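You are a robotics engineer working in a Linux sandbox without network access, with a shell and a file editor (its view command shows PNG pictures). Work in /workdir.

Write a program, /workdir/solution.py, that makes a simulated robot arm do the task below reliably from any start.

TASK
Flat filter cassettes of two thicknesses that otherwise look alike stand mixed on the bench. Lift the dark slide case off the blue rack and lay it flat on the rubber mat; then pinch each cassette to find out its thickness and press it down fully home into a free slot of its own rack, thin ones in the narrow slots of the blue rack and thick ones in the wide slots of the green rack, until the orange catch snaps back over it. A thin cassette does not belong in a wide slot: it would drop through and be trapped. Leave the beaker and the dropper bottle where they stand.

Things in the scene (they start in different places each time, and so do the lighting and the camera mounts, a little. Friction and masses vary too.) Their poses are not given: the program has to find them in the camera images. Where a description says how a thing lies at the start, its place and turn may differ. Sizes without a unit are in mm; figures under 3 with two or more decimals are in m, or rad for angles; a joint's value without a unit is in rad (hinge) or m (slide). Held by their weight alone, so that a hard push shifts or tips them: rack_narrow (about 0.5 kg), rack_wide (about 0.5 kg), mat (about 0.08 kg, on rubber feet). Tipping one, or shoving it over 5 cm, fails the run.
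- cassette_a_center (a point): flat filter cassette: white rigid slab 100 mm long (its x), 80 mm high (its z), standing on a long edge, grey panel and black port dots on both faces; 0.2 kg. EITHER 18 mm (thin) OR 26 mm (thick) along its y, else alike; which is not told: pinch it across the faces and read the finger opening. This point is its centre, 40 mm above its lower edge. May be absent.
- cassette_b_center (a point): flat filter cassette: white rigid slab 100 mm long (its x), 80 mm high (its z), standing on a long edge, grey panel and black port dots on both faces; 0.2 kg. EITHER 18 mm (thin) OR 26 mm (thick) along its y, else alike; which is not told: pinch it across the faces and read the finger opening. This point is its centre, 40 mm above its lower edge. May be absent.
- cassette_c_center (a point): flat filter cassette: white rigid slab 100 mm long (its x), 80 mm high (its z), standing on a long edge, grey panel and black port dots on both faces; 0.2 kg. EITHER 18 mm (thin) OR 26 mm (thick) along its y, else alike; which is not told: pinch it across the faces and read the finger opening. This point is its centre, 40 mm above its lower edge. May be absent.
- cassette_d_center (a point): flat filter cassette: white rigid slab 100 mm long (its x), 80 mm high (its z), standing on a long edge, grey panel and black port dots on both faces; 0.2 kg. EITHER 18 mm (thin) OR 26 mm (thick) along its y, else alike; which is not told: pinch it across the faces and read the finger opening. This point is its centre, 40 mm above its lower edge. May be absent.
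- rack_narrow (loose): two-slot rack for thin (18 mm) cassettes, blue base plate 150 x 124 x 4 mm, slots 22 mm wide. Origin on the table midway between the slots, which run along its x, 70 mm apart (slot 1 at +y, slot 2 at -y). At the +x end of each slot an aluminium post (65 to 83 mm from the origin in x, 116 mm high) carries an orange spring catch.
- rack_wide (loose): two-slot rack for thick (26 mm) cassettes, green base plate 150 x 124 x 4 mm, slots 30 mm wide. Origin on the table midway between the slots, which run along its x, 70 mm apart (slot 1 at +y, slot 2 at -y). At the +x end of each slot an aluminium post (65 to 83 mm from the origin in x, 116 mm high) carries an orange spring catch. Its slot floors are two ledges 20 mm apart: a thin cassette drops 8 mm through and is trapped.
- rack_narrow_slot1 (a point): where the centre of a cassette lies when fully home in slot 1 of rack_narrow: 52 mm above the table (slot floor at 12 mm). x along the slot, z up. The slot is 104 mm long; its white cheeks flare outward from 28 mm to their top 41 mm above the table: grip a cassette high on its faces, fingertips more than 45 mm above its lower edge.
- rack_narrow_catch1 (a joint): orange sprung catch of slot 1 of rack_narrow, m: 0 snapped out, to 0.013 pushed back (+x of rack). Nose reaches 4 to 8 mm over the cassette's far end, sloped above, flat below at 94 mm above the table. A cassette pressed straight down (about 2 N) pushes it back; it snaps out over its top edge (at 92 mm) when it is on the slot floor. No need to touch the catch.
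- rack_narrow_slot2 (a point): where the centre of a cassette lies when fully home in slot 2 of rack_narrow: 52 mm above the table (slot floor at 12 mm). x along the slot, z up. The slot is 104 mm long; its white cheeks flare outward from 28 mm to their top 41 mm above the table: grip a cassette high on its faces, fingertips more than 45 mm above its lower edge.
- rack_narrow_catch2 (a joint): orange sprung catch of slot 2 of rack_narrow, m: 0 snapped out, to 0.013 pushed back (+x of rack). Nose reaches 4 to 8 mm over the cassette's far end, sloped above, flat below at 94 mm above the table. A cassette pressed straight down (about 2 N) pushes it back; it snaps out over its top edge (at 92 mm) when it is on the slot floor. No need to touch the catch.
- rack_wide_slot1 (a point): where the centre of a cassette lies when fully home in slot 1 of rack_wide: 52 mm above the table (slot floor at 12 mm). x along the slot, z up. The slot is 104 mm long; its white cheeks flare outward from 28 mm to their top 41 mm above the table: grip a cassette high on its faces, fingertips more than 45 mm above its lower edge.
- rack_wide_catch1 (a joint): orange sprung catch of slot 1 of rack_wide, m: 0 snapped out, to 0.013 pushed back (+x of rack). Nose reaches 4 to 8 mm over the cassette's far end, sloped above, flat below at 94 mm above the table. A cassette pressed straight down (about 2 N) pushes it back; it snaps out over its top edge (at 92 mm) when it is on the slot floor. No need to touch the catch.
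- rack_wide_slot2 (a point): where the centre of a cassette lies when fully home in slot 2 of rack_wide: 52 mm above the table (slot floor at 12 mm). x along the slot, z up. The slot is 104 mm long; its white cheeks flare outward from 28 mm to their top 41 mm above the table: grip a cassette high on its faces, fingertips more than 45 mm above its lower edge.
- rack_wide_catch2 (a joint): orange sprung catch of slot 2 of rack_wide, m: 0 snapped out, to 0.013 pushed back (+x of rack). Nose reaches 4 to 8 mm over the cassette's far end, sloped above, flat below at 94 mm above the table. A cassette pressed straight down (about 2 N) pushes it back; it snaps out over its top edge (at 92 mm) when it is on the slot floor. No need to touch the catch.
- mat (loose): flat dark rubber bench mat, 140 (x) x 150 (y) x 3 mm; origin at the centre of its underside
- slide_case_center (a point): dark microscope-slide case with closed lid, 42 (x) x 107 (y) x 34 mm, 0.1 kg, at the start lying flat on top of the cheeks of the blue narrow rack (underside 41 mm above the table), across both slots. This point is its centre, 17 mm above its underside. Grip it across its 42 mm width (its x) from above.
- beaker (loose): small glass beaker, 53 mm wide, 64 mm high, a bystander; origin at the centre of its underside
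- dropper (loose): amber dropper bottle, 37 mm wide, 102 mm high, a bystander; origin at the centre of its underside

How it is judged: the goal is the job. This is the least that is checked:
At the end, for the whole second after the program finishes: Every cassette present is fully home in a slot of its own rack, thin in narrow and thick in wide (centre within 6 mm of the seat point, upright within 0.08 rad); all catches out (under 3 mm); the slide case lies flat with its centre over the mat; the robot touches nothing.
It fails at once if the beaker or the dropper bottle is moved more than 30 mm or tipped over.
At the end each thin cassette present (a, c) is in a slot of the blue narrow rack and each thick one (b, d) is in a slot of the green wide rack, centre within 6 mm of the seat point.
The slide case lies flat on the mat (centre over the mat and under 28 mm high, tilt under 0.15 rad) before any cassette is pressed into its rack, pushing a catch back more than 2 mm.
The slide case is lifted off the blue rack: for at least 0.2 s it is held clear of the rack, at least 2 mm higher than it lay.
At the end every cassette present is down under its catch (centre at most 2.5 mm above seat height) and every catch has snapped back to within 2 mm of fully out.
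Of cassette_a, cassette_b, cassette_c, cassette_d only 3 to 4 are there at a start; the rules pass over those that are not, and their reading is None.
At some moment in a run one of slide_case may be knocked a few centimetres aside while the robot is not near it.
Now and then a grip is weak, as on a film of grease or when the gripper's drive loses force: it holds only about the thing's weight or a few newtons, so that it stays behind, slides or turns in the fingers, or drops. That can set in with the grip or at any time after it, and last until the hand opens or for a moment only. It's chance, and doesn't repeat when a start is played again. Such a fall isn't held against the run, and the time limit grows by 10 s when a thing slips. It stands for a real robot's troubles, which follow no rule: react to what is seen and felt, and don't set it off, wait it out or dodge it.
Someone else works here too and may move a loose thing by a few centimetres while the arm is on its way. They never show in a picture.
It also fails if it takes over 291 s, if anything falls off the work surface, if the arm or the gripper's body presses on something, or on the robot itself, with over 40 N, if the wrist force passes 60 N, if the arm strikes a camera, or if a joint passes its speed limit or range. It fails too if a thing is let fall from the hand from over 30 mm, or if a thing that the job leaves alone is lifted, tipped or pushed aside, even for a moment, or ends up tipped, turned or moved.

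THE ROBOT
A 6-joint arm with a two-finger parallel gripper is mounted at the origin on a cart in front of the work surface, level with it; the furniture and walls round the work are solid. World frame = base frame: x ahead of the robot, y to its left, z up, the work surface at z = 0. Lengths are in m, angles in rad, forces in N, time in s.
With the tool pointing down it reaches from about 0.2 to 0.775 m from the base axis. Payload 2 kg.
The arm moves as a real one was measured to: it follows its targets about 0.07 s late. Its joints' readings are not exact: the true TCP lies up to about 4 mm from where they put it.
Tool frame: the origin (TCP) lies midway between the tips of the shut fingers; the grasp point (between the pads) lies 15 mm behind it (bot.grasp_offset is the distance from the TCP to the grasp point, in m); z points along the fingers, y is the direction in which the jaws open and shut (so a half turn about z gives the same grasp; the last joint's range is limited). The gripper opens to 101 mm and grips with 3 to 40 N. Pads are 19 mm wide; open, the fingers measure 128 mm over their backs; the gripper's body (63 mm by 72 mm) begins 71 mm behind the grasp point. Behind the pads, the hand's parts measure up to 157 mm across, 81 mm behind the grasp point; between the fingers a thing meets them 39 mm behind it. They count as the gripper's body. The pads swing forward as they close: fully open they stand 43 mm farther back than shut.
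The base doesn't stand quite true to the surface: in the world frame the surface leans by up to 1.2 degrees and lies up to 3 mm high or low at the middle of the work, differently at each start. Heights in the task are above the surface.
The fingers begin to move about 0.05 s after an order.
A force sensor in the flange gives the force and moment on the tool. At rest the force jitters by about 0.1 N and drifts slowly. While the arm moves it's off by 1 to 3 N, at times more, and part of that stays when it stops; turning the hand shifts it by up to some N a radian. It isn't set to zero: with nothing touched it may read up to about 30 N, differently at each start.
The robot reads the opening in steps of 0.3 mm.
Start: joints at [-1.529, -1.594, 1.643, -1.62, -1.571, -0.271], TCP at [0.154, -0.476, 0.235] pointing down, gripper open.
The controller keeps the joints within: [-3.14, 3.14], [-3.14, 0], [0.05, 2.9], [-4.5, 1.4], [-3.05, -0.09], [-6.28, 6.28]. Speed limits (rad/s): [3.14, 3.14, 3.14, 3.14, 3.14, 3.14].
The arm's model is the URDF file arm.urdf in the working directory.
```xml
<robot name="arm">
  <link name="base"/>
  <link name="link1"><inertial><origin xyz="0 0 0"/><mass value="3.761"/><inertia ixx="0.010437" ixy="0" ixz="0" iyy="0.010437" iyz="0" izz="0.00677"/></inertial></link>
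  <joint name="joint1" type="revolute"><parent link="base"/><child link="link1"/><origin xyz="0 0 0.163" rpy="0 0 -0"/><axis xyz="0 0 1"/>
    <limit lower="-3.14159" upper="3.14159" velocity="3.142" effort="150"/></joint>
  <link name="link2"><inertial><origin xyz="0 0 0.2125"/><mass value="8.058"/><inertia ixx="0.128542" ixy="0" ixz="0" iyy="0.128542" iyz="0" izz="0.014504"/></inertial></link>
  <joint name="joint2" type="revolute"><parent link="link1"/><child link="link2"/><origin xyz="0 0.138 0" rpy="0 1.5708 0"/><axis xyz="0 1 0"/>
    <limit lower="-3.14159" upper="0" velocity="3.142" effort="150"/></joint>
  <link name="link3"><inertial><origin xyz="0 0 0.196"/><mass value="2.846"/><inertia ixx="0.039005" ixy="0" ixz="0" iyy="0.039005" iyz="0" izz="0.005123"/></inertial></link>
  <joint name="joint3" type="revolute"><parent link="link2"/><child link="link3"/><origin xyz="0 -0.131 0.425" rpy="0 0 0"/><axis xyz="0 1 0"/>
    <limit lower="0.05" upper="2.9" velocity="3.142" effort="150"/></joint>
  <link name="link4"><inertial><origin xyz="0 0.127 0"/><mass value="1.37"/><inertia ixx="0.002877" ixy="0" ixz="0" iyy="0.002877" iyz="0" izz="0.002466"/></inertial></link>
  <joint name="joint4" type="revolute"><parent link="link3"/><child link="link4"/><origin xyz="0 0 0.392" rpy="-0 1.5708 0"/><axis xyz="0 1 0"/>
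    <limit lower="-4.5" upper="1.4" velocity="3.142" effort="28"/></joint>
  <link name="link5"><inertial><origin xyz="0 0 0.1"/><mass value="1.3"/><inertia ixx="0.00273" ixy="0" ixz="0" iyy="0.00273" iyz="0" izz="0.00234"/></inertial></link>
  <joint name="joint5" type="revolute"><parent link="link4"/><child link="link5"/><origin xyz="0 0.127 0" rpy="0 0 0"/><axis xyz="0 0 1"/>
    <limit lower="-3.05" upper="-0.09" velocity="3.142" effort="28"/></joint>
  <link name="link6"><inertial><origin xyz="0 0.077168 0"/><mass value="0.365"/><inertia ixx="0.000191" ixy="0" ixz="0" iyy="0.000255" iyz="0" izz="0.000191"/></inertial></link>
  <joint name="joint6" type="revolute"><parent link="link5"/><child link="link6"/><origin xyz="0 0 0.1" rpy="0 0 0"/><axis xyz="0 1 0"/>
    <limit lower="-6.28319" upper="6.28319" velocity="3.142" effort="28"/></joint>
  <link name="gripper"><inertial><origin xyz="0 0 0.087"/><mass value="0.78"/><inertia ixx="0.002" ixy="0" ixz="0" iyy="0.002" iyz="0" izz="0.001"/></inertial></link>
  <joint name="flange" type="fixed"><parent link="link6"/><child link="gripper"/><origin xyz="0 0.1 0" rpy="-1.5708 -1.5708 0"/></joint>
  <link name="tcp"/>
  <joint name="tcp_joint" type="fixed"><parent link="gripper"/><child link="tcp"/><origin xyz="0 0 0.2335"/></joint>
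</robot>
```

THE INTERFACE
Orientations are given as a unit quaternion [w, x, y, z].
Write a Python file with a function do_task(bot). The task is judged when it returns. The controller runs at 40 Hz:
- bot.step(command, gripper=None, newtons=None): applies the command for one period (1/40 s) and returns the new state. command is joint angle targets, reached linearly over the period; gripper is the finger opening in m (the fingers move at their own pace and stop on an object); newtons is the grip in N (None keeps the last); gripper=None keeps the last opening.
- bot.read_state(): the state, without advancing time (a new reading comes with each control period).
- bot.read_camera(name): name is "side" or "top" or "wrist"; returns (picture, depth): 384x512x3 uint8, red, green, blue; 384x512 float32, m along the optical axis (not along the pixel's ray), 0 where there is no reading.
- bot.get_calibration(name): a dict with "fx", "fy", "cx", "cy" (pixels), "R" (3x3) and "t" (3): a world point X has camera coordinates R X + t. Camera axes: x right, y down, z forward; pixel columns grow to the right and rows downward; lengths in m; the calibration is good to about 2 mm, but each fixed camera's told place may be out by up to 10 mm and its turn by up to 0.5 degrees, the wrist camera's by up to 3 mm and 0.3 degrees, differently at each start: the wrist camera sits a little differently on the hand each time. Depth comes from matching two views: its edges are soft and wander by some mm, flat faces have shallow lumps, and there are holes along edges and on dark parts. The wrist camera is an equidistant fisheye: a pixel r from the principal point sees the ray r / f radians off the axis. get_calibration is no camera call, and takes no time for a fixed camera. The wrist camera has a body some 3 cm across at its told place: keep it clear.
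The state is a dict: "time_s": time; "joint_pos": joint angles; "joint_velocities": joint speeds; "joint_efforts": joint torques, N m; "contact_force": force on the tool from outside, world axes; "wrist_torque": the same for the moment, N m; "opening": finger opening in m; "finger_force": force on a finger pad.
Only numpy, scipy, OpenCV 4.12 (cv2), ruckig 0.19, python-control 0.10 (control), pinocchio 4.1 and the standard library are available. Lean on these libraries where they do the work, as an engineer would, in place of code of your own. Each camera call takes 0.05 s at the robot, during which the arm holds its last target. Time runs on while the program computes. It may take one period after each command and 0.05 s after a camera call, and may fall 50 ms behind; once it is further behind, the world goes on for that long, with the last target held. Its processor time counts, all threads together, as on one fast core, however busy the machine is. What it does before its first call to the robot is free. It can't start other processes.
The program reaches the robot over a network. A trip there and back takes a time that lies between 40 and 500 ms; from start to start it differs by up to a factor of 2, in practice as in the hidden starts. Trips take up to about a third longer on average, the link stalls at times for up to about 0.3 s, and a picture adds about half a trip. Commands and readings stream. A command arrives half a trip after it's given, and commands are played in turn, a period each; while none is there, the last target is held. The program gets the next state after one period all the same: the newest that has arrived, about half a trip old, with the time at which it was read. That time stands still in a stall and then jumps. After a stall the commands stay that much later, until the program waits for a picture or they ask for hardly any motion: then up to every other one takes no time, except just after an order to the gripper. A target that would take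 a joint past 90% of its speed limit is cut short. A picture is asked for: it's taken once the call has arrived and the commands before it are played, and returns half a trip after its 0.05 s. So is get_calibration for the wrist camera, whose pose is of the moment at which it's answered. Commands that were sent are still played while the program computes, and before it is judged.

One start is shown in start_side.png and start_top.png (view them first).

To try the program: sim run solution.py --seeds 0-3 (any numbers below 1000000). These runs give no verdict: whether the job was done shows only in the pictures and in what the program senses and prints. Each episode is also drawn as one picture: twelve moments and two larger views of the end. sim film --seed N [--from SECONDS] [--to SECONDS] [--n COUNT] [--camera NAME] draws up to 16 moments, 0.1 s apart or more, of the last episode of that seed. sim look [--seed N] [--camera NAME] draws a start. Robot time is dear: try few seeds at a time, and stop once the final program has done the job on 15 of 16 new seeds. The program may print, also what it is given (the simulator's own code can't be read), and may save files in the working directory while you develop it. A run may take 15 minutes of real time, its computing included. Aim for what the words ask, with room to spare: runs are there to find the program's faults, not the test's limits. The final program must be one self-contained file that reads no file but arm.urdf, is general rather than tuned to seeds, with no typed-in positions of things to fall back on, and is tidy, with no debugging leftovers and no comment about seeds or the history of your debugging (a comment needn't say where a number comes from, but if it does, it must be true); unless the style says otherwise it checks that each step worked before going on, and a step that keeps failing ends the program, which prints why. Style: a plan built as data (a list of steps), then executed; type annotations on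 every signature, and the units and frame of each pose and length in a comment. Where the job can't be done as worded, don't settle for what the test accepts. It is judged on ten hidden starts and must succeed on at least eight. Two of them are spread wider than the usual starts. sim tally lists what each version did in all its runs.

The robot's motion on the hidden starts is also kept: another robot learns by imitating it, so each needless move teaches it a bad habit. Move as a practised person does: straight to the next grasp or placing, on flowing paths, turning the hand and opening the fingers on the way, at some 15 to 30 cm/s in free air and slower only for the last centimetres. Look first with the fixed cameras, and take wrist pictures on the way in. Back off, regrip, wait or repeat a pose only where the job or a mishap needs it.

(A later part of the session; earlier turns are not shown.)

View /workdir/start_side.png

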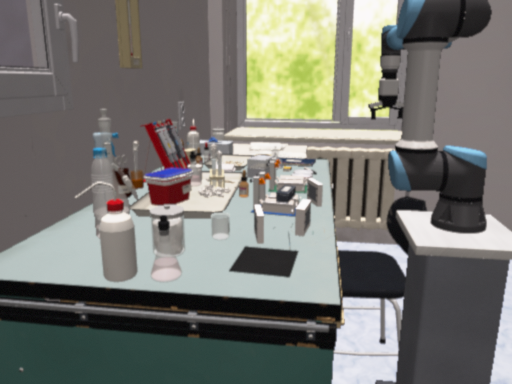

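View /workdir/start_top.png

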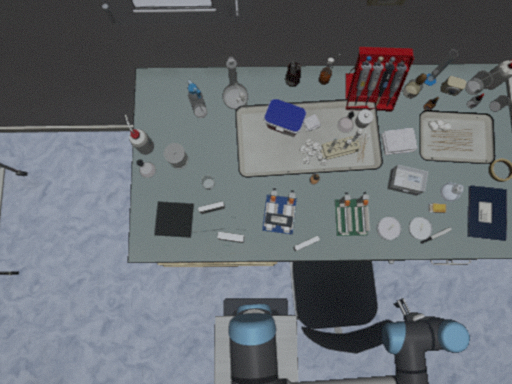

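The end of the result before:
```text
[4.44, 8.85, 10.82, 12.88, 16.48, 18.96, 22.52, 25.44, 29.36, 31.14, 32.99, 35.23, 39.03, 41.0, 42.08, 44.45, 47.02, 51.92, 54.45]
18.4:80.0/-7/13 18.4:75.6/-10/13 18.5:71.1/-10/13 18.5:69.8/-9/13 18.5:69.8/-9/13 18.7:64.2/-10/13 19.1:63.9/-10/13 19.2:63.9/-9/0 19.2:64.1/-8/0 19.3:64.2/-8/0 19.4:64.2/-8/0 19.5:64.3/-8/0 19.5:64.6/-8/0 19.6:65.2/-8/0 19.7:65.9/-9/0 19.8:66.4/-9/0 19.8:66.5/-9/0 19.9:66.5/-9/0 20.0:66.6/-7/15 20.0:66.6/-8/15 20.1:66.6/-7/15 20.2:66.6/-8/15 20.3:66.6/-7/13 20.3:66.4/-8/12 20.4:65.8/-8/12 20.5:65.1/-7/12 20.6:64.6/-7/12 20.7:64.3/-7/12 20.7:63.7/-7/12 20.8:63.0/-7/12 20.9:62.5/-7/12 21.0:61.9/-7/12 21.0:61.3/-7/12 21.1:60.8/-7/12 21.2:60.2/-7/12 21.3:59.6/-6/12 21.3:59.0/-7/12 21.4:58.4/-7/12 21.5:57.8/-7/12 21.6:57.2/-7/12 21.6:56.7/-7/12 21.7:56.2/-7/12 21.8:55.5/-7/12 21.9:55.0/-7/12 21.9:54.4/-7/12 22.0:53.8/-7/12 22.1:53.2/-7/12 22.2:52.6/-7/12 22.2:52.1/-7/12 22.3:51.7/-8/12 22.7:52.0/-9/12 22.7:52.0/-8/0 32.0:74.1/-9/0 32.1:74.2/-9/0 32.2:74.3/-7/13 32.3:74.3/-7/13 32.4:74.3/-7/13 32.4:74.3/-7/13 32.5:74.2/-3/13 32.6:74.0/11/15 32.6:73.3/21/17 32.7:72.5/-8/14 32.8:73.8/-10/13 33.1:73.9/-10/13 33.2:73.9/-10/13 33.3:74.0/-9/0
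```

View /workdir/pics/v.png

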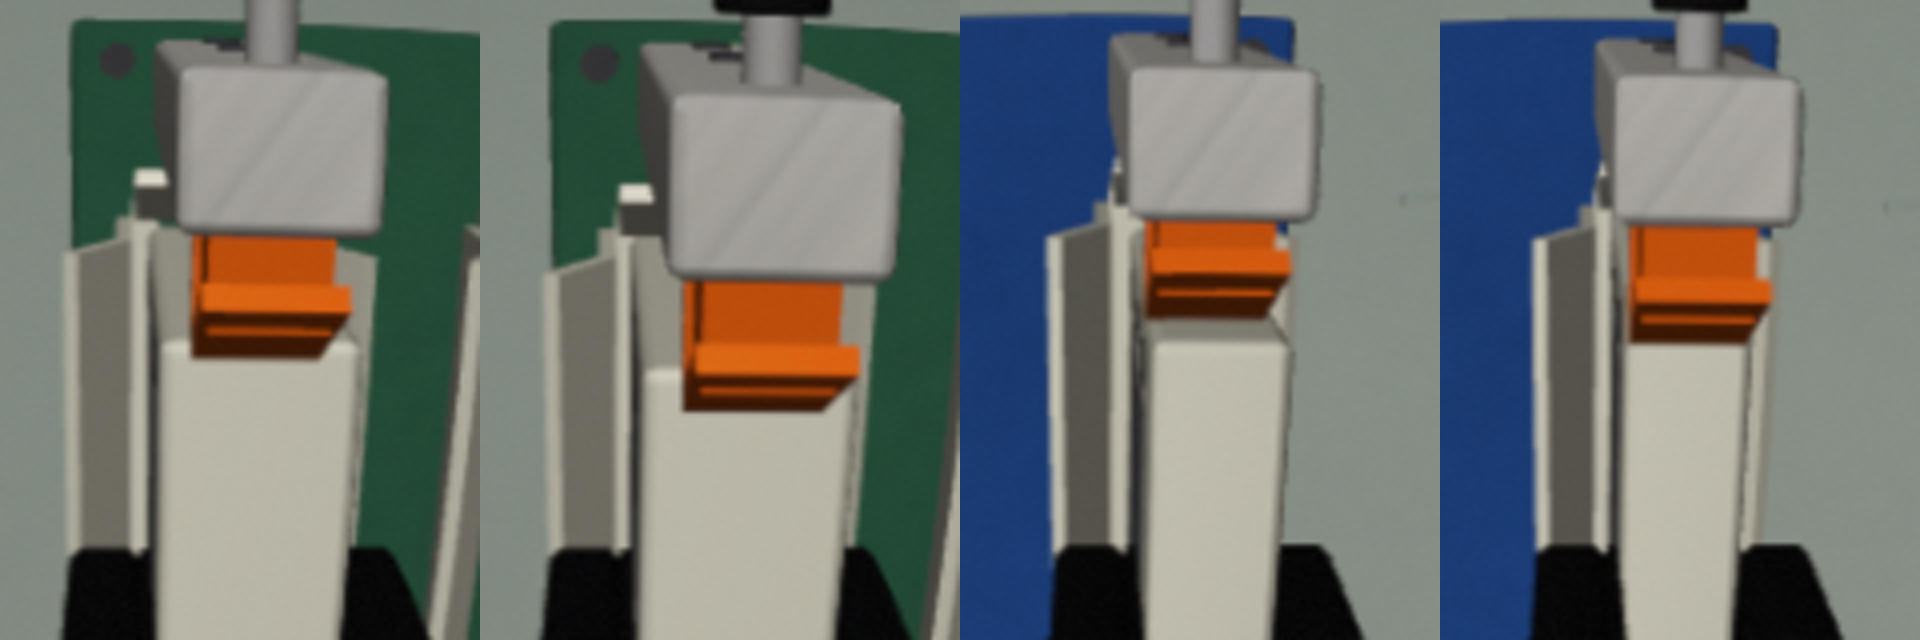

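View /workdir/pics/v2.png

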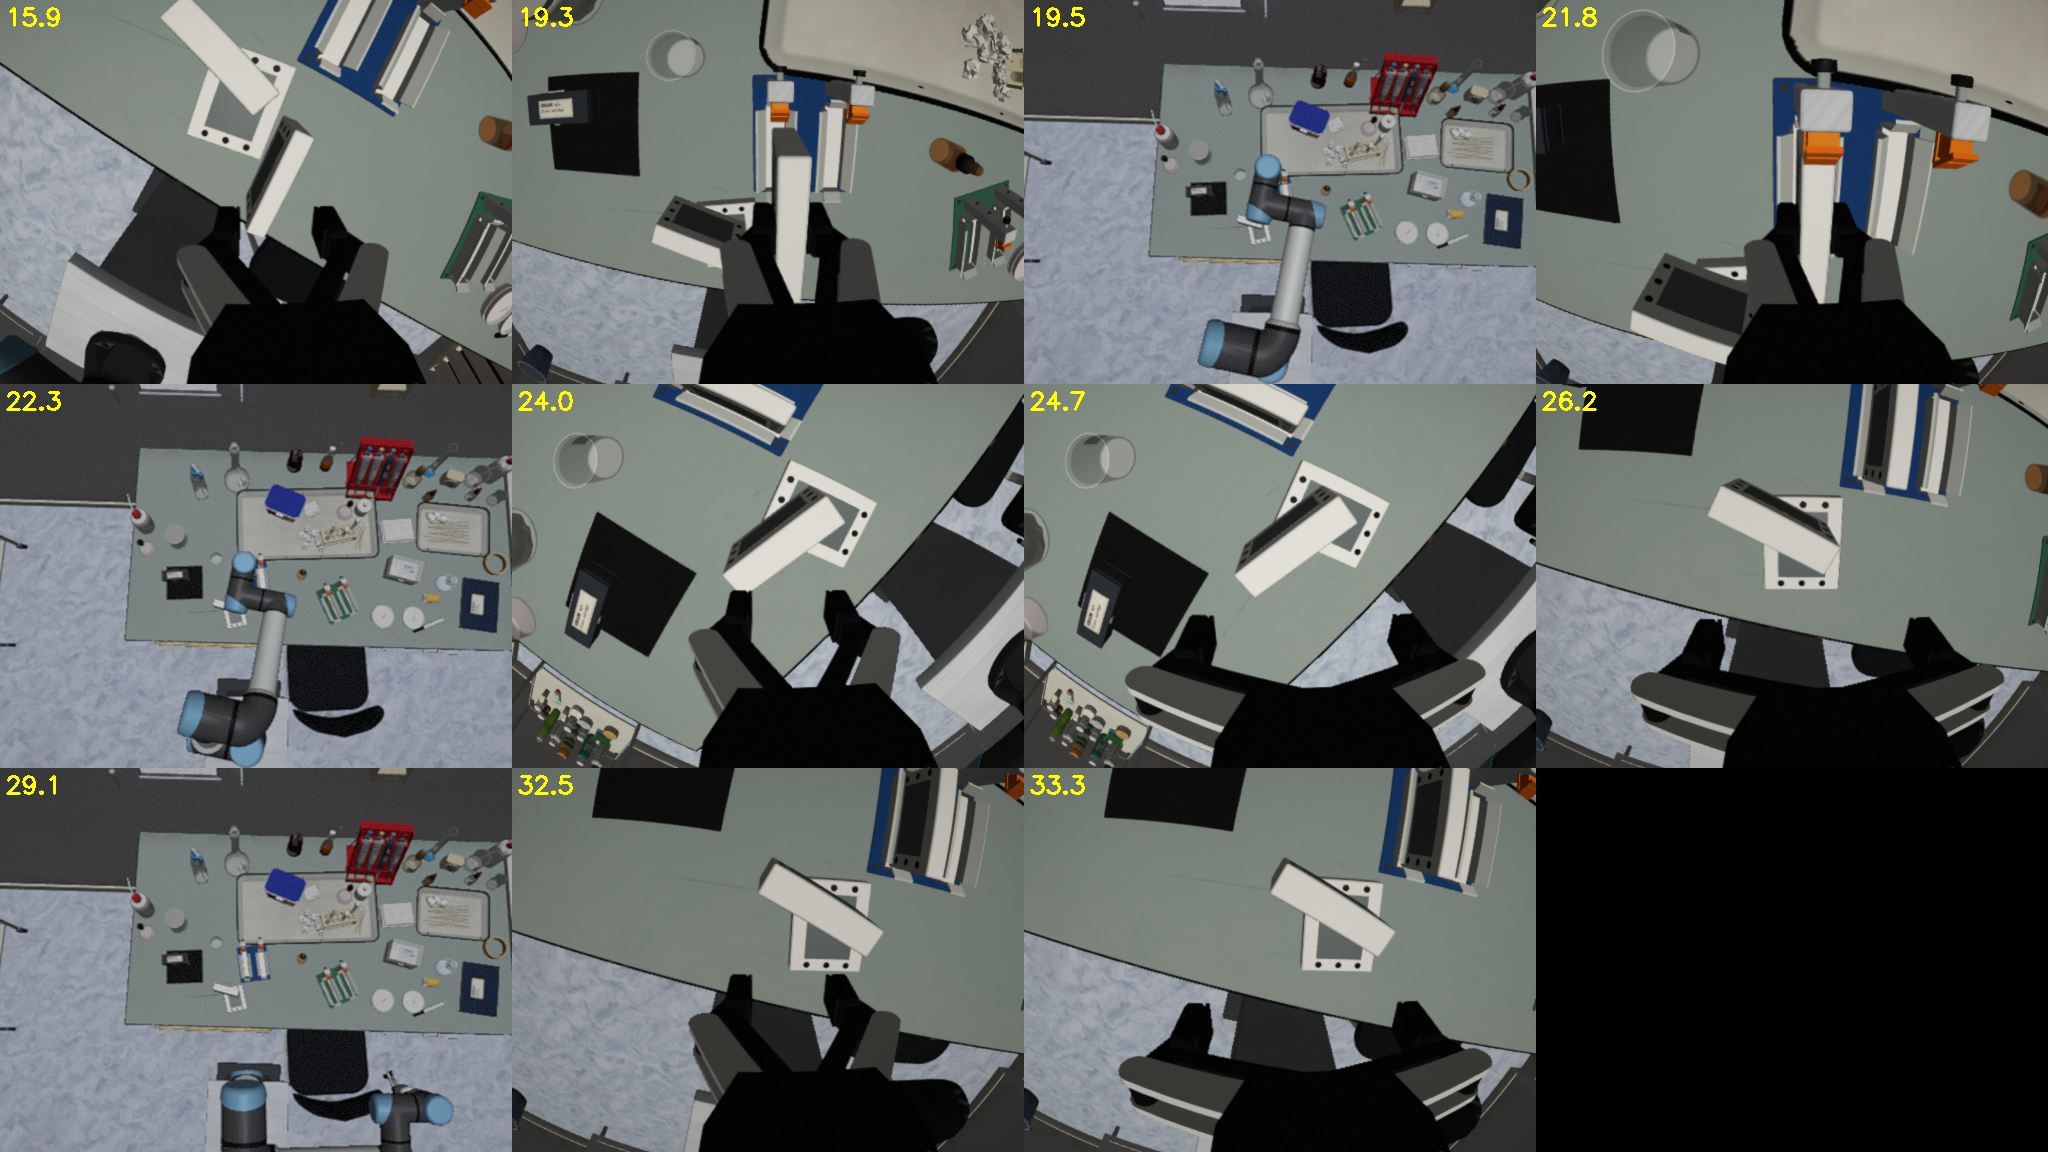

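```bash
cd /workdir; export OMP_NUM_THREADS=1 OPENBLAS_NUM_THREADS=1
PYTHONPATH=dev python - <<'E'
from ed import *
rep('''def find_fallen(''','''def find_propped(view: View) -> list[Pose]:
    """The cassettes in a wrist view that have a long edge uppermost, at whatever height and slant."""
    tops = view.faces(view.between(0.05, 0.13) & (view.brightness > 0.8))
    return [top.pose for top in tops if top.measures(CASSETTE_LENGTH, (THIN + THICK) / 2, 0.007)]


def find_fallen(''')
between('    def see_cassette','    def pinch_cassette','''    def see_cassette(self, view: View, guess: Pose) -> Pose:
        """The cassette nearest to the guess: standing on the bench or, after a drop, in a slot or propped up."""
        tops = find_standing(view)
        if tops and distance(tops[nearest(tops, guess)], guess) < 0.05:
            return tops[nearest(tops, guess)]
        for slot in self.free:
            if distance(self.slot(slot), guess) < 0.06:
                self.chosen = slot
                if (top := find_in_slot(view, self.see_slot(view))) is not None:
                    return top
        slots = [self.slot((size, y)) for size in RACK_FOR for y in SLOT_Y]
        tops += [top for top in find_propped(view) if all(distance(top, other) > 0.02 for other in slots + tops)]
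        if not tops or distance(tops[nearest(tops, guess)], guess) > 0.12:
            raise StepFailed("the cassette does not stand where it was", STAND_UP)
        return tops[nearest(tops, guess)]

''')
between('        top, size = self.arm.hand @ self.held','    def put_back','''        self.arm.release()
        view = self.arm.wrist_view()
        top = find_in_slot(view, self.see_slot(view))
        if top is None:
            self.cassettes.append(self.slot(self.chosen))
            return
        self.arm.move([Waypoint(top @ pose(z=-CASSETTE_BITE), ENTER)], force=9.0)
        self.arm.pinch([self.chosen[0]], GRIP)
        self.held = inverse(self.arm.hand) @ top

''')
rep('''        if top is None:
            self.cassettes.append(self.slot(self.chosen))
            return
''','''        if top is None:
            raise StepFailed("the cassette is not in the slot")
''')
between('    def release(self','    def wrist_view','''    def release(self, by: float = 0.012) -> None:
        """Open the fingers by a length (m), and wait until they are clear of what they held."""
        self.load, before = None, self.opening
        for _ in range(60):
            self.step(min(before + by, FULL_OPENING))
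            if self.opening > min(before + 0.005, FULL_OPENING - 0.002):
                return
        raise StepFailed("the fingers do not open")

''')
rep("self.release(before)","self.release(before - found)")
s=__import__('ed').s.replace("self.arm.release(CASE_OPENING)","self.arm.release()").replace("self.arm.release(CASSETTE_OPENING)","self.arm.release()").replace("self.arm.release(opening)","self.arm.release(0.02)")
import ed; ed.s=s
rep("gone > 0.012","gone > 0.009")
rep("heights = [(POST_TOP, APPROACH)","heights = [(POST_TOP + 0.006, APPROACH)")
save()
E
sim run dev/drop.py --seeds 12,15,16,17| grep -v -e 'case score' -e glance -e 'on mat' -e held -e reach -e '  pinch 0'
```

```text
seed 12: stopped at 147.35 s: the program stopped with an error, or used up its computing time (147.35 s, 2.42 s of it while the program computed)
  peaks (forces smoothed over 0.04 s; joint_speed as a share of its limit): {'wrist_N': 37.39, 'joint_speed': 0.59}; upsets: ['slide_case knocked at 13.4 s']
  printed:
    Traceback (most recent call last):
      File "/workdir/dev/drop.py", line 13, in do_task
        def do_task(bot): logged.do_task(B(bot))
                          ~~~~~~~~~~~~~~^^^^^^^^
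      File "/workdir/dev/logged.py", line 18, in do_task
        pickle.dump((w.cal,w.log,w.pics),open(f'/workdir/data/run_{tag}.pkl','wb'))
        ~~~~~~~~~~~^^^^^^^^^^^^^^^^^^^^^^^^^^^^^^^^^^^^^^^^^^^^^^^^^^^^^^^^^^^^^^^^
    OSError: [Errno 27] File too large
    0.0 take the slide case
    5.2 lay the slide case on the mat
      lid [-0.001   0.0012  0.028   0.      0.0029  0.    ] [ 0.6066  0.2766  0.0369 -1.5101  0.0029  0.0012]
    9.5 pinch a cassette
    12.6 carry the cassette to its rack
    At 14 s, trying again to carry the cassette to its rack: it slipped out of the fingers.
    13.7 pinch a cassette
    16.2 carry the cassette to its rack
    At 18 s, trying again to carry the cassette to its rack: it slipped out of the fingers.
    17.9 pinch a cassette
    21.0 carry the cassette to its rack
    22.9 press the cassette home
      seat [-0.0075  0.0011  0.0342] proud 0.0140 lean 0.161 catch -0.0001
    At 25 s, trying again to press the cassette home: the catch has not snapped over the cassette.
    25.1 grip the cassette afresh
    26.7 press the cassette home
      seat [-0.0001 -0.0002 -0.0002] proud -0.0002 lean 0.002 catch -0.0001
    27.9 pinch a cassette
    At 30 s, trying again to pinch a cassette: the cassette does not stand where it was.
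    30.1 stand the cassette up
      tip False 0.0183 0.0996 0.0788 [-1.         -0.06201866] 0.0 [ 0.473  0.062  0.022  0.113 -0.015 -0.01 ] [ 0.423  0.056  0.003  0.113 -0.015 -0.01 ]
      tip False 0.0183 0.1002 0.0791 [-1.         -0.02698619] 0.0 [ 0.424  0.056  0.021  0.098 -0.015 -0.01 ] [ 0.424  0.056  0.003  0.098 -0.015 -0.01 ]
      tip False 0.0183 0.1002 0.0795 [-1.         -0.02650397] 0.0 [ 0.424  0.055  0.021  0.11  -0.015 -0.011] [ 0.424  0.055  0.003  0.11  -0.015 -0.011]
      tip False 0.0182 0.1015 0.0798 [-1.         -0.02633787] 0.0 [ 0.423  0.055  0.021  0.102 -0.015 -0.01 ] [ 0.423  0.055  0.003  0.102 -0.015 -0.01 ]
    At 60 s, trying again to stand the cassette up: the cassette is still not upright.
    60.2 stand the cassette up
      tip False 0.0184 0.0998 0.0797 [-1.         -0.02640503] 0.0 [ 0.424  0.054  0.021  0.124 -0.015 -0.011] [ 0.425  0.054  0.003  0.124 -0.015 -0.011]
      tip False 0.0183 0.1015 0.0791 [-1.         -0.02602039] 0.0 [ 0.424  0.053  0.021  0.11  -0.015 -0.01 ] [ 0.424  0.053  0.003  0.11  -0.015 -0.01 ]
      tip False 0.0183 0.1003 0.0787 [-1.         -0.02741788] 0.0 [ 0.425  0.053  0.021  0.103 -0.015 -0.01 ] [ 0.425  0.053  0.003  0.103 -0.015 -0.01 ]
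      tip False 0.0184 0.0992 0.0797 [-1.         -0.02710787] 0.0 [ 0.425  0.053  0.021  0.101 -0.016 -0.011] [ 0.401  0.05   0.003  0.101 -0.016 -0.011]
    At 89 s, trying again to stand the cassette up: the cassette is still not upright.
    89.4 stand the cassette up
      tip False 0.0183 0.0987 0.0788 [-1.         -0.00622458] 0.0 [ 0.401  0.049  0.021  0.109 -0.015 -0.01 ] [ 0.401  0.049  0.003  0.109 -0.015 -0.01 ]
      tip False 0.0182 0.0995 0.0787 [-1.         -0.00762144] 0.0 [ 0.402  0.049  0.021  0.118 -0.014 -0.011] [ 0.402  0.049  0.003  0.118 -0.014 -0.011]
      tip False 0.0183 0.0986 0.0789 [-1.         -0.00811686] 0.0 [ 0.402  0.048  0.021  0.121 -0.015 -0.011] [ 0.402  0.048  0.003  0.121 -0.015 -0.011]
      tip False 0.0183 0.0989 0.079 [-1.         -0.00843729] 0.0 [ 0.402  0.048  0.021  0.107 -0.014 -0.011] [ 0.402  0.048  0.003  0.107 -0.014 -0.011]
    At 119 s, trying again to stand the cassette up: the cassette is still not upright.
    118.7 stand the cassette up
      tip False 0.0183 0.0989 0.0792 [-1.         -0.00880783] 0.0 [ 0.403  0.047  0.021  0.109 -0.015 -0.01 ] [ 0.403  0.047  0.003  0.109 -0.015 -0.01 ]
      tip False 0.0183 0.0981 0.0792 [-1.         -0.00946424] 0.0 [ 0.403  0.047  0.021  0.112 -0.014 -0.01 ] [ 0.403  0.047  0.003  0.112 -0.014 -0.01 ]
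      tip False 0.0183 0.0987 0.0789 [-1.         -0.00774947] 0.0 [ 0.403  0.047  0.021  0.112 -0.014 -0.01 ] [ 0.404  0.046  0.003  0.112 -0.014 -0.01 ]
      tip False 0.0183 0.0987 0.0791 [-1.         -0.00779927] 0.0 [ 0.403  0.046  0.021  0.105 -0.014 -0.01 ] [ 0.404  0.046  0.003  0.105 -0.014 -0.01 ]
    Stopped: could not stand the cassette up: the cassette is still not upright.
    log 51139
seed 15: ran (98.14 s, 1.47 s of it while the program computed)
  peaks (forces smoothed over 0.04 s; joint_speed as a share of its limit): {'wrist_N': 21.9, 'joint_speed': 0.6}; upsets: ['slide_case knocked at 30.9 s']
  printed:
    0.0 take the slide case
    5.2 lay the slide case on the mat
      lid [-0.0001  0.0033  0.0283  0.      0.002   0.    ] [ 0.5649  0.3914  0.0369 -1.6733  0.0019  0.002 ]
    10.3 pinch a cassette
    13.8 carry the cassette to its rack
    At 15 s, trying again to carry the cassette to its rack: it slipped out of the fingers.
    15.3 pinch a cassette
    At 17 s, trying again to pinch a cassette: the cassette does not stand where it was.
    16.6 stand the cassette up
      tip False 0.0207 0.0994 0.0795 [-1.         -0.07134705] 0.0 [ 0.524  0.289  0.027 -3.13   0.015 -0.013] [ 0.424  0.313  0.005 -1.559  0.013  0.015]
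      tip False 0.0184 0.1013 0.0785 [ 1.         -0.04955151] 1.5707963267948966 [ 0.424  0.313  0.024 -1.55   0.022  0.012] [ 0.4    0.313  0.005 -1.55   0.022  0.012]
      tip True 0.1003 0.0795 0.0166 [ 1. -1.] 1.5707963267948966 [ 0.4    0.314  0.106  0.025 -0.007  0.02 ] [ 0.408  0.041  0.     0.025 -0.007  0.02 ]
    45.4 pinch a cassette
    48.6 carry the cassette to its rack
    50.4 put the cassette back
    53.5 take the slide case
    57.8 lay the slide case on the mat
      lid [ 0.0002 -0.0002  0.0282  0.     -0.0083 -0.    ] [ 0.562   0.3902  0.038   1.4574  0.0021 -0.0012]
    61.4 pinch a cassette
    64.9 carry the cassette to its rack
    67.9 press the cassette home
      seat [ 0.0012  0.0008 -0.0034] proud 0.0005 lean 0.003 catch 0.0003
    70.6 pinch a cassette
    74.0 carry the cassette to its rack
    76.4 press the cassette home
      seat [ 0.0014 -0.0002  0.0072] proud 0.0007 lean 0.006 catch -0.0001
    79.0 pinch a cassette
    82.8 carry the cassette to its rack
    84.7 press the cassette home
      seat [-0.0002 -0.0008  0.0044] proud 0.0003 lean 0.003 catch -0.0001
    87.3 pinch a cassette
    90.7 carry the cassette to its rack
    92.5 press the cassette home
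      seat [-0.0003 -0.0003  0.0013] proud 0.0003 lean 0.001 catch 0.0003
    95.6 withdraw
    96.4 check that no cassette is left
    96.4 check that the slide case is on the mat
    Done: 4 cassettes are home and the slide case is on the mat.
    log 56462
seed 16: ran (70.18 s, 1.23 s of it while the program computed)
  peaks (forces smoothed over 0.04 s; joint_speed as a share of its limit): {'wrist_N': 20.99, 'joint_speed': 0.49}; upsets: ['rack_wide was moved 20 mm at 1.8 s']
  printed:
    0.0 take the slide case
    5.4 lay the slide case on the mat
      lid [-0.0007  0.0014  0.0284  0.      0.0028  0.    ] [ 0.4982  0.3704  0.037  -1.515   0.0022  0.0009]
    9.8 pinch a cassette
    13.2 carry the cassette to its rack
    At 15 s, trying again to carry the cassette to its rack: it slipped out of the fingers.
    15.2 pinch a cassette
    18.2 carry the cassette to its rack
    20.0 press the cassette home
      seat [ 0.0002  0.0008 -0.0006] proud 0.0005 lean 0.002 catch 0.0005
    22.7 pinch a cassette
    At 25 s, trying again to pinch a cassette: the cassette does not stand where it was.
    24.8 stand the cassette up
      tip False 0.0264 0.1002 0.0793 [-0.05045804  0.08018657] 1.5707963267948966 [0.46  0.    0.033 2.264 0.007 0.006] [ 0.441 -0.016  0.006 -0.092 -0.    -0.009]
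      tip True 0.1004 0.0798 0.0251 [0.23282879 0.01875704] 1.5707963267948966 [ 0.44  -0.015  0.107  1.454  0.012 -0.004] [ 0.441 -0.016  0.006 -0.117 -0.004 -0.012]
    51.1 pinch a cassette
    54.2 carry the cassette to its rack
    56.6 press the cassette home
      seat [0.     0.0004 0.0015] proud 0.0006 lean 0.003 catch 0.0003
    59.2 pinch a cassette
    63.4 carry the cassette to its rack
    65.1 press the cassette home
      seat [-0.0001  0.0002 -0.0019] proud 0.0003 lean 0.004 catch 0.0005
    67.7 withdraw
    68.5 check that no cassette is left
    68.5 check that the slide case is on the mat
    Done: 3 cassettes are home and the slide case is on the mat.
    log 11566
seed 17: ran (114.29 s, 2.02 s of it while the program computed)
  peaks (forces smoothed over 0.04 s; joint_speed as a share of its limit): {'wrist_N': 27.04, 'joint_speed': 0.64}; upsets: ['slide_case knocked at 20.2 s']
  printed:
    0.0 take the slide case
    6.2 lay the slide case on the mat
      lid [-0.0003  0.0012  0.0282  0.      0.0032  0.    ] [ 0.5339 -0.3935  0.037  -1.4937  0.0032 -0.0002]
    12.4 pinch a cassette
    16.0 carry the cassette to its rack
    At 18 s, trying again to carry the cassette to its rack: it slipped out of the fingers.
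    17.9 pinch a cassette
    At 19 s, trying again to pinch a cassette: the cassette does not stand where it was.
    19.0 stand the cassette up
      tip False 0.0263 0.0986 0.0783 [-0.04828927 -1.        ] 0.0 [ 0.564 -0.091  0.03  -0.156 -0.006  0.012] [ 0.468  0.102  0.006 -0.156 -0.006  0.012]
      tip False 0.0263 0.1003 0.0789 [-1.         -0.00290462] 0.0 [ 0.467  0.1    0.033 -0.154 -0.006  0.014] [ 0.467  0.1    0.006 -0.154 -0.006  0.014]
      tip False 0.0263 0.0998 0.0782 [-1.         -0.00260576] 0.0 [ 0.467  0.099  0.033 -0.151 -0.007  0.014] [ 0.467  0.099  0.006 -0.151 -0.007  0.014]
      tip False 0.0263 0.0998 0.0783 [-1.         -0.00389275] 0.0 [ 0.467  0.098  0.033 -0.15  -0.006  0.014] [ 0.467  0.098  0.006 -0.15  -0.006  0.014]
    At 49 s, trying again to stand the cassette up: the cassette is still not upright.
    49.2 stand the cassette up
      tip False 0.0264 0.0994 0.0784 [-1.         -0.00340928] 0.0 [ 0.468  0.096  0.033 -0.153 -0.006  0.014] [ 0.468  0.097  0.006 -0.153 -0.006  0.014]
    At 54 s, trying again to stand the cassette up: it slipped out of the fingers.
    54.3 stand the cassette up
      tip False 0.0263 0.0988 0.0786 [-1.         -0.00365541] 0.0 [ 0.468  0.096  0.032 -0.13  -0.007  0.014] [ 0.443  0.099  0.006 -0.13  -0.007  0.014]
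      tip False 0.0263 0.0992 0.0794 [-1.          0.01425934] 1.5707963267948966 [ 0.443  0.098  0.032  2.987  0.007 -0.014] [ 0.443  0.098  0.006  0.631 -0.015  0.005]
      tip True 0.1001 0.0803 0.025 [1.         0.03457544] 1.5707963267948966 [ 0.442  0.095  0.106 -0.956  0.007  0.014] [ 0.423  0.082  0.006 -0.171 -0.005  0.015]
    86.7 pinch a cassette
    89.9 carry the cassette to its rack
    91.9 press the cassette home
      seat [ 0.0011 -0.0008  0.0193] proud 0.0001 lean 0.003 catch 0.0001
    95.0 pinch a cassette
    98.5 carry the cassette to its rack
    100.6 press the cassette home
      seat [-0.0007  0.0001  0.0022] proud 0.0002 lean 0.002 catch -0.0003
    103.0 pinch a cassette
    106.8 carry the cassette to its rack
    108.9 press the cassette home
      seat [-0.0001 -0.0002  0.0061] proud 0.0001 lean 0.004 catch 0.0003
    111.6 withdraw
    112.5 check that no cassette is left
    112.5 check that the slide case is on the mat
    Done: 3 cassettes are home and the slide case is on the mat.
    log 93828
seed 12 drawn, picture: /workdir/pics/film_49_12.png
seed 15 drawn, picture: /workdir/pics/film_49_15.png
seed 16 drawn, picture: /workdir/pics/film_49_16.png
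seed 17 drawn, picture: /workdir/pics/film_49_17.png
4 run
```

```bash
cd /workdir; sim film --seed 12 --from 19 --to 26.5 --n 16 --camera wrist
```

View /workdir/pics/part_4_12.png

```text
picture: /workdir/pics/part_4_12.png
```

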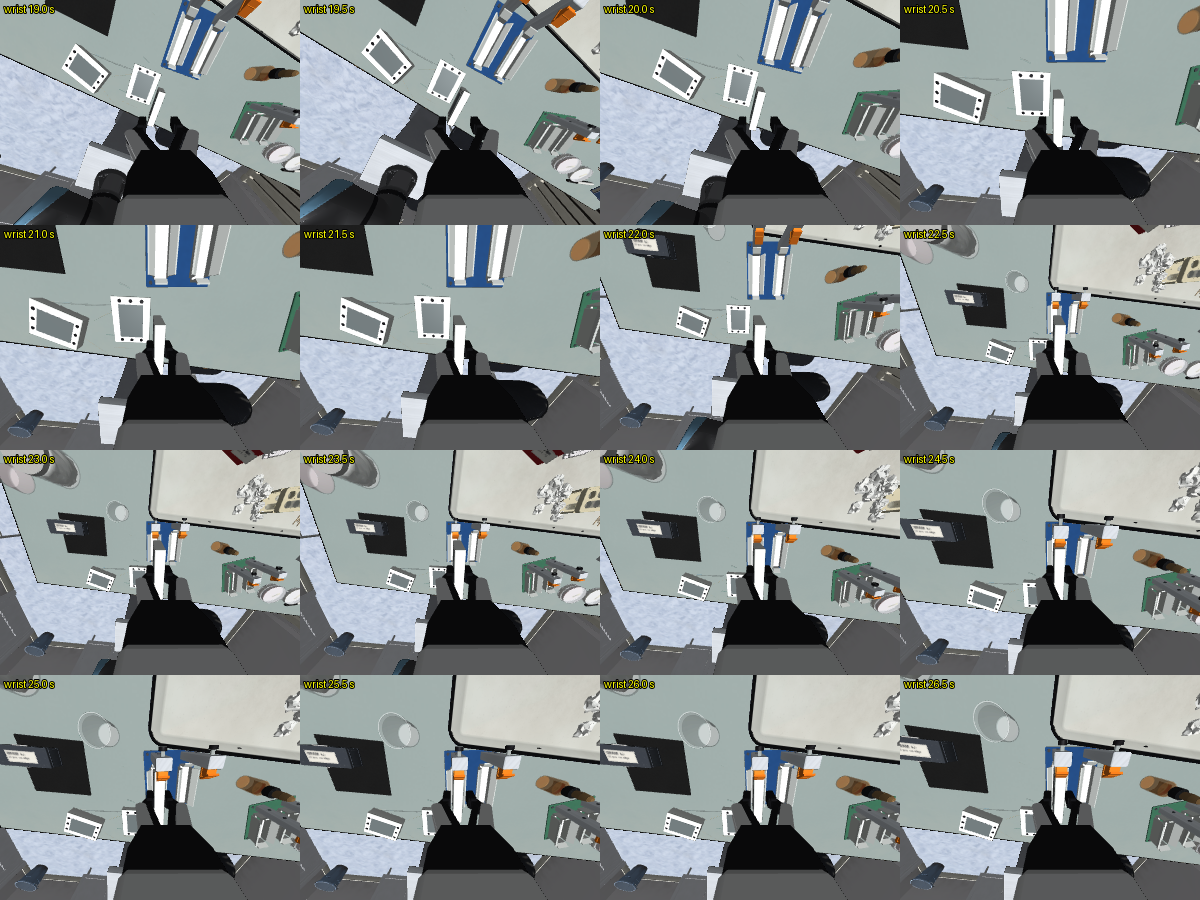

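```bash
cd /workdir; export OMP_NUM_THREADS=1 OPENBLAS_NUM_THREADS=1
PYTHONPATH=dev python - <<'E'
from ed import *
between('    def tip_over','    # -- the end','''    def tip_over(self, view: View, face: Face) -> Pose:
        """Grip a fallen cassette with the hand leaning one way and set it down leaning the other way,
        a quarter turn on. One that is hemmed in or propped up is only laid flat in a free place.

        Returns the pose of its new upper face."""
        relief = Relief(view.bench, [self.overview, self.arm.top_view(self.correction), view], face)
        on_end = face.width < CASSETTE_HEIGHT / 2
        hold = ON_END if on_end else ON_FACE[THICK if abs(face.height - THICK) < 0.004 else THIN]
        resting = on_end or (face.height < THICK + 0.008 and lean(face.pose, view.bench) < 0.1)
        top = facing(upright(view.bench, face.pose, face.height) if resting else face.pose, heading(self.arm.hand))
        tops = np.array([top, top @ pose(yaw=np.pi)])
        room = relief.room_for_hand(tops @ hold.hand, hold.opening)
        if resting and room.max() > 0.012:
            top = tops[np.argmax(np.minimum(room, 0.03))]
            grasp, opening = top @ hold.hand, hold.opening
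            landing = pose(z=hold.length / 2, pitch=np.pi / 2) @ pose(z=hold.height / 2) @ hold.hand
            following = UPRIGHT if on_end else ON_END
            new_top = pose(z=hold.length, yaw=0.0 if on_end else np.pi / 2)
        elif not on_end:
            grasp, opening = plan_grasp(view, top, CASSETTE_HEIGHT, 0.013, hold.opening, off_centre=0.036)
            following, new_top = hold, pose(z=hold.height)
            landing = new_top @ inverse(top) @ grasp
        else:
            raise StepFailed("there is no room to tip the cassette over")
        spot = self.free_spot(relief, top, (landing, hold.opening), (new_top, following))
        print('  tip', on_end, round(face.height,4), room, following is hold, coordinates(top).round(3), coordinates(spot).round(3))  #DBG

        self.travel(pose(z=CLEARANCE + 0.01 - height_in(self.bench, grasp)) @ grasp, opening)
        if self.arm.move([Waypoint(pose(z=0.03) @ grasp, APPROACH), Waypoint(grasp, ENTER)], force=9.0):
            raise StepFailed("the fingers came down on something")
        self.arm.pinch(hold.widths, FIRM_GRIP)
        self.origin = self.cassettes.pop(nearest(self.cassettes, top))
        self.travel(pose(z=CLEARANCE + 0.01) @ spot @ landing)
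        self.set_down(spot @ landing)
        self.arm.release(opening - self.arm.opening)
        self.arm.settle()
        self.cassettes.append(spot @ new_top)
        return self.cassettes[-1]

    def free_spot(self, relief: Relief, near: Pose, landing: tuple[Pose, float], after: tuple[Pose, Hold]) -> Pose:
        """An open place on the bench, close to `near`, for setting a cassette down and taking it up again.

        `landing` is the hand's pose and opening (m) on letting go; `after` is the pose of the cassette's
        upper face and the next hold on it. Both poses are in the frame of the place."""
        offsets = np.arange(-0.5, 0.51, 0.025)
        centre = upright(self.bench, near, 0.0)
        places = np.array([centre @ pose(x, y) for x in offsets for y in offsets])
        places = places[relief.on_bench[relief.cells(places[:, :3, 3])] & within_reach(places)]
        off_mat = np.linalg.norm(places[:, :2, 3] - self.mat[:2, 3], axis=1) > 0.15
        places = places[off_mat & (relief.room(places, lattice((-0.06, 0.06, -0.06, 0.06), [0.0])) > 0)]
        turns = np.arange(-3, 5) * np.pi / 4
        spots = np.concatenate([places @ pose(yaw=turn) for turn in turns])
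        next_room = [relief.room_for_hand(spots @ after[0] @ pose(yaw=side) @ after[1].hand, after[1].opening, 0.01)
                     for side in (0.0, np.pi)]
        room = np.minimum(relief.room_for_hand(spots @ landing[0], landing[1]), np.maximum(*next_room) - 0.01)
        if not np.any(room > 0.012):
            raise StepFailed("there is no free place to stand the cassette")
        effort = np.linalg.norm(spots[:, :2, 3] - near[:2, 3], axis=1) + 0.05 * np.abs(np.repeat(turns, len(places)))
        return spots[np.argmax(np.where(room > 0.012, 10 * np.minimum(room, 0.04) - effort, -np.inf))]

''')
rep('''        return np.where(below > 0.012, apply(self.to_bench, world)[..., 2] - below, 1.0).min(axis=1)
''','''        return np.where(below > 0.012, apply(self.to_bench, world)[..., 2] - below, 1.0).min(axis=1)

    def room_for_hand(self, hands: Array, opening: float, margin: float = 0.0) -> Array:
        """The room (m) under the hand at each pose and this opening (m); -1 where it is not within reach."""
        room, reachable = np.full(len(hands), -1.0), within_reach(hands, margin)
        room[reachable] = self.room(hands[reachable], hand_shape(opening))
        return room
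''')
rep("def within_reach(hands: Array) -> Array:","def within_reach(hands: Array, margin: float = 0.0) -> Array:")
rep("at a comfortable distance from the base axis.","at a comfortable distance from the base axis, by a margin (m).")
rep("(radius > 0.30) & (radius < 0.72)","(radius > 0.28 + margin) & (radius < 0.73 - margin)")
rep('''class Job:
''','''@dataclass(frozen=True)
class Hold:
    """How a cassette is gripped in one of its postures; lengths in m."""
    length: float  # of its upper face, along that face's x
    height: float  # of its upper face
    widths: tuple[float, ...]  # what the jaws may close on
    opening: float
    tips: Pose  # of the fingers, in the frame of its upper face

    @property
    def hand(self) -> Pose:
        """The hand, in the frame of the upper face."""
        return self.tips @ pose(z=-setback(max(self.widths)))


UPRIGHT = Hold(CASSETTE_LENGTH, CASSETTE_HEIGHT, (THIN, THICK), CASSETTE_OPENING, pose(z=-CASSETTE_BITE))
ON_END = Hold(CASSETTE_HEIGHT, CASSETTE_LENGTH, (THIN, THICK), CASSETTE_OPENING, pose(-0.012, z=-0.028, pitch=-0.87))
ON_FACE = {size: Hold(CASSETTE_LENGTH, size, (CASSETTE_HEIGHT,), FULL_OPENING, pose(-0.01, z=-bite, pitch=-np.pi / 4))
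           for size, bite in ((THIN, 0.010), (THICK, 0.013))}


class Job:
''')
rep("bite: float, opening: float) -> tuple[Pose, float]:","bite: float, opening: float,\n               off_centre: float = 0.024) -> tuple[Pose, float]:")
rep("keep to one side, or take it off centre or shallower.","keep to one side, take it up to\n    `off_centre` (m) from its middle, or take it shallower.")
rep('''    for depth, x, (gap, y) in product((bite, 0.55 * bite), (0.0, -0.012, 0.012, -0.024, 0.024, -0.036, 0.036),
                                      ((opening, 0.0), (tight, 0.0), (tight, 0.003), (tight, -0.003))):
''','''    shifts = off_centre * np.array([0, -1, 1, -2, 2, -3, 3]) / 3
    fits = ((opening, 0.0), (tight, 0.0), (tight, 0.003), (tight, -0.003))  # opening and sideways shift, m
    for depth, x, (gap, y) in product((bite, 0.55 * bite), shifts, fits):
''')
between('    def reach_down','    def set_down(self, hand','''    def grasp(self, view: View, top: Pose, widths: tuple[float, ...], bite: float, opening: float) -> None:
        """Come down on a thing of one of these widths and pinch it; the rest is as for plan_grasp."""
        hand, gap = plan_grasp(view, top, max(widths), bite, opening)
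        way = [Waypoint(hand @ pose(z=bite + 0.015), APPROACH, gap), Waypoint(hand, 0.7 * APPROACH)]
        if self.arm.move(way, force=9.0):
            raise StepFailed("the fingers came down on something")
        self.arm.pinch(widths, GRIP if abs((inverse(top) @ hand)[0, 3]) < 0.005 else FIRM_GRIP)

''')
rep('''        self.reach_down(view, self.case, CASE_WIDTH, CASE_BITE, CASE_OPENING)
        self.arm.pinch([CASE_WIDTH], GRIP)
''','''        self.grasp(view, self.case, (CASE_WIDTH,), CASE_BITE, CASE_OPENING)
''')
rep('''        self.reach_down(view, self.origin, THICK, CASSETTE_BITE, CASSETTE_OPENING)
        self.arm.pinch(RACK_FOR, GRIP)
''','''        self.grasp(view, self.origin, (THIN, THICK), CASSETTE_BITE, CASSETTE_OPENING)
''')
rep("GRIP = 14.0","GRIP = 16.0")
rep("# N; for a fallen cassette, which is held off centre","# N; for a thing that is held off centre")
rep("        for _ in range(4):\n            try:","        for _ in range(3):\n            try:")
save()
E
sed -i "s/pickle.dump((w.cal,w.log,w.pics)/pickle.dump((w.cal,w.log,w.pics[:45])/" dev/logged.py
sim run dev/drop.py --seeds 12,17,18,19| grep -v -e 'case score' -e glance -e 'on mat' -e lid -e '  pinch 0'
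```

```text
seed 12: ran (105.72 s, 1.72 s of it while the program computed)
  printed:
      reach 0.064 0.023 0.0 0.0
    9.5 pinch a cassette
      reach 0.046 0.03 0.0 0.0
    12.7 carry the cassette to its rack
    At 14 s, trying again to carry the cassette to its rack: it slipped out of the fingers.
    14.5 pinch a cassette
      reach 0.046 0.03 0.0 0.0
    17.6 carry the cassette to its rack
      held [-0.0009  0.0002  0.0316 -0.0014  0.0026 -0.0021]
    19.5 press the cassette home
      seat [-0.0006 -0.     -0.0029] proud -0.0002 lean 0.002 catch -0.0001
    22.3 pinch a cassette
    At 24 s, trying again to pinch a cassette: the cassette does not stand where it was.
    24.2 stand the cassette up
      reach 0.1 0.013 0.0 0.0
      tip False 0.0183 [-1.         -0.05385115] True [ 0.478  0.06   0.022  0.239 -0.014 -0.012] [ 0.454  0.054  0.004  1.024 -0.001 -0.018]
      tip False 0.0183 [1.         0.00357363] False [ 0.454  0.054  0.022  1.018  0.002 -0.018] [ 0.428  0.011  0.004  1.018  0.002 -0.018]
      tip True 0.0998 [-1.          0.09186536] False [ 0.427  0.008  0.103  2.574  0.02  -0.002] [ 0.442  0.029  0.004  2.574  0.02  -0.002]
    56.0 pinch a cassette
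      reach 0.046 0.03 0.0 0.0
    59.3 carry the cassette to its rack
      held [-0.0003  0.0004  0.0317  0.0006  0.007   0.0001]
    62.1 press the cassette home
      seat [-0.      0.      0.0006] proud -0.0004 lean 0.006 catch -0.0007
    64.8 pinch a cassette
    At 67 s, trying again to pinch a cassette: the cassette does not stand where it was.
    66.8 stand the cassette up
      tip False 0.0263 [0.0885838  0.12742184] False [ 0.427  0.197  0.028  1.472  0.009 -0.017] [ 0.427  0.197  0.002  1.472  0.009 -0.017]
      tip True 0.0999 [-1.          0.10153917] False [0.427 0.195 0.102 3.031 0.02  0.004] [0.429 0.195 0.002 3.031 0.02  0.004]
    91.2 pinch a cassette
      reach 0.046 0.03 0.0 0.0
    96.9 carry the cassette to its rack
      held [-0.0013  0.0002  0.0313  0.0004  0.0218  0.0001]
    100.3 press the cassette home
      seat [ 0.0013  0.0003 -0.0098] proud 0.0003 lean 0.003 catch 0.0003
    103.1 withdraw
    103.9 check that no cassette is left
    log 51139
seed 17: ran (89.2 s, 1.83 s of it while the program computed)
  printed:
      reach 0.064 0.023 0.0 0.0
    12.5 pinch a cassette
      reach 0.046 0.03 0.0 0.0
    16.0 carry the cassette to its rack
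    At 17 s, trying again to carry the cassette to its rack: it slipped out of the fingers.
    17.1 pinch a cassette
      reach 0.046 0.03 0.0 0.0
    19.7 carry the cassette to its rack
    At 22 s, trying again to carry the cassette to its rack: it slipped out of the fingers.
    21.6 pinch a cassette
    At 23 s, trying again to pinch a cassette: the cassette does not stand where it was.
    22.6 stand the cassette up
    23.4 search the bench
    26.3 pinch a cassette
      reach 0.046 0.03 0.0 0.0
    31.1 carry the cassette to its rack
    At 32 s, trying again to carry the cassette to its rack: it slipped out of the fingers.
    32.0 pinch a cassette
      reach 0.046 0.03 0.0 0.0
    34.5 carry the cassette to its rack
      held [-0.      0.0006  0.032   0.0013  0.0083 -0.0008]
    36.5 press the cassette home
      seat [ 0.0005 -0.0005  0.012 ] proud 0.0000 lean 0.003 catch 0.0001
    39.4 pinch a cassette
    At 41 s, trying again to pinch a cassette: the cassette does not stand where it was.
    40.8 stand the cassette up
      reach 0.1 0.013 0.0 0.0
      tip False 0.0263 [-0.01108813 -0.01373613] True [ 0.513 -0.044  0.031 -0.737  0.004  0.014] [ 0.496 -0.062  0.004 -0.737  0.004  0.014]
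      tip False 0.0263 [0.11066064 0.03509297] False [ 0.495 -0.064  0.03  -0.734  0.003  0.014] [ 0.477 -0.047  0.004 -0.734  0.003  0.014]
      tip True 0.1001 [0.04969078 0.00712828] False [ 0.477 -0.045  0.104  0.814 -0.015 -0.   ] [ 0.424  0.007  0.004  0.814 -0.015 -0.   ]
    70.2 pinch a cassette
      reach 0.046 0.03 0.0 0.0
    73.3 carry the cassette to its rack
      held [-0.0007  0.0006  0.032   0.0007  0.007  -0.0005]
    75.4 press the cassette home
      seat [-0.0008  0.0001  0.0049] proud 0.0002 lean 0.001 catch 0.0001
    78.0 pinch a cassette
      reach 0.046 0.03 0.0 0.0
    81.6 carry the cassette to its rack
      held [-0.      0.0004  0.0321  0.0006  0.0053 -0.0006]
    83.7 press the cassette home
      seat [-0.0001 -0.0003  0.0063] proud 0.0001 lean 0.003 catch -0.0001
    86.5 withdraw
    87.4 check that no cassette is left
    log 93828
seed 18: ran (104.73 s, 1.69 s of it while the program computed)
  printed:
      reach 0.064 0.023 0.0 0.0
    12.2 pinch a cassette
      reach 0.046 0.03 0.0 0.0
    15.8 carry the cassette to its rack
    At 18 s, trying again to carry the cassette to its rack: it slipped out of the fingers.
    17.6 pinch a cassette
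    At 19 s, trying again to pinch a cassette: the cassette does not stand where it was.
    18.9 stand the cassette up
      reach 0.092 0.013 0.0 0.003
      tip False 0.0281 [-0.02393677 -1.        ] True [ 0.53  -0.255  0.034  0.198 -0.019 -0.005] [ 0.408 -0.28   0.004  0.198 -0.019 -0.005]
      tip False 0.0263 [1.         0.09917596] False [ 0.408 -0.278  0.03   0.199 -0.019 -0.005] [ 0.408 -0.278  0.003  0.199 -0.019 -0.005]
      tip True 0.0998 [0.07088361 0.14208951] False [ 0.403 -0.277  0.103 -1.399 -0.004  0.018] [ 0.495 -0.211  0.005 -1.399 -0.004  0.018]
    46.6 pinch a cassette
      reach 0.046 0.03 0.0 0.0
    49.8 carry the cassette to its rack
      held [-0.0008  0.0005  0.0315 -0.0002  0.01   -0.0016]
    51.9 put the cassette back
      reach 0.064 0.023 0.0 0.0
    62.7 pinch a cassette
      reach 0.046 0.03 0.0 0.0
    66.2 carry the cassette to its rack
      held [-0.0009  0.0005  0.0315  0.0002  0.0073 -0.0009]
    68.6 press the cassette home
      seat [ 0.0014 -0.0004  0.0099] proud -0.0005 lean 0.007 catch -0.0005
    71.6 pinch a cassette
    At 74 s, trying again to pinch a cassette: the cassette does not stand where it was.
    73.5 stand the cassette up
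    74.2 search the bench
    76.3 pinch a cassette
      reach 0.046 0.03 0.0 0.0
    80.8 carry the cassette to its rack
      held [-0.0006  0.0005  0.0317 -0.0007  0.0043 -0.0008]
    83.6 press the cassette home
      seat [-0.0003 -0.0013  0.0057] proud -0.0001 lean 0.003 catch 0.0003
    86.3 pinch a cassette
      reach 0.046 0.03 0.0 0.0
    89.6 carry the cassette to its rack
      held [ 0.0001  0.0007  0.0319 -0.0003  0.0045 -0.0004]
    91.5 press the cassette home
      seat [0.     0.     0.0007] proud -0.0004 lean 0.006 catch -0.0003
    94.0 pinch a cassette
      reach 0.046 0.03 0.0 0.0
    97.3 carry the cassette to its rack
      held [-0.0007  0.0007  0.0318  0.0003  0.0055  0.0003]
    99.6 press the cassette home
      seat [ 0.0001 -0.0003 -0.0003] proud -0.0000 lean 0.002 catch 0.0001
    102.2 withdraw
    103.0 check that no cassette is left
    log 43756
seed 19: ran (39.85 s, 0.98 s of it while the program computed)
  printed:
      reach 0.064 0.023 0.0 0.0
    10.1 pinch a cassette
      reach 0.046 0.03 0.0 0.0
    14.3 carry the cassette to its rack
    At 17 s, trying again to carry the cassette to its rack: nothing is seen between the fingers.
    16.6 carry the cassette to its rack
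    At 17 s, trying again to carry the cassette to its rack: it slipped out of the fingers.
    17.1 pinch a cassette
      reach 0.046 0.03 0.0 0.0
    19.6 carry the cassette to its rack
    19.6 press the cassette home
      seat [-0.0009  0.      0.0038] proud 0.0002 lean 0.003 catch 0.0001
    21.0 pinch a cassette
      reach 0.046 0.03 0.0 0.0
    24.4 carry the cassette to its rack
      held [-0.0007  0.0004  0.0318 -0.0007  0.0129 -0.0014]
    26.5 press the cassette home
      seat [-0.0012  0.0004  0.0051] proud -0.0001 lean 0.007 catch -0.0003
    29.1 pinch a cassette
      reach 0.046 0.03 0.0 0.0
    32.8 carry the cassette to its rack
      held [-0.0012  0.0005  0.0323 -0.0005  0.0015 -0.0005]
    34.5 press the cassette home
      seat [-0.0005  0.0002 -0.0017] proud 0.0002 lean 0.001 catch -0.0001
    37.3 withdraw
    38.1 check that no cassette is left
    log 85356
seed 12 drawn, picture: /workdir/pics/film_53_12.png
seed 17 drawn, picture: /workdir/pics/film_53_17.png
seed 18 drawn, picture: /workdir/pics/film_53_18.png
seed 19 drawn, picture: /workdir/pics/film_53_19.png
4 run
```

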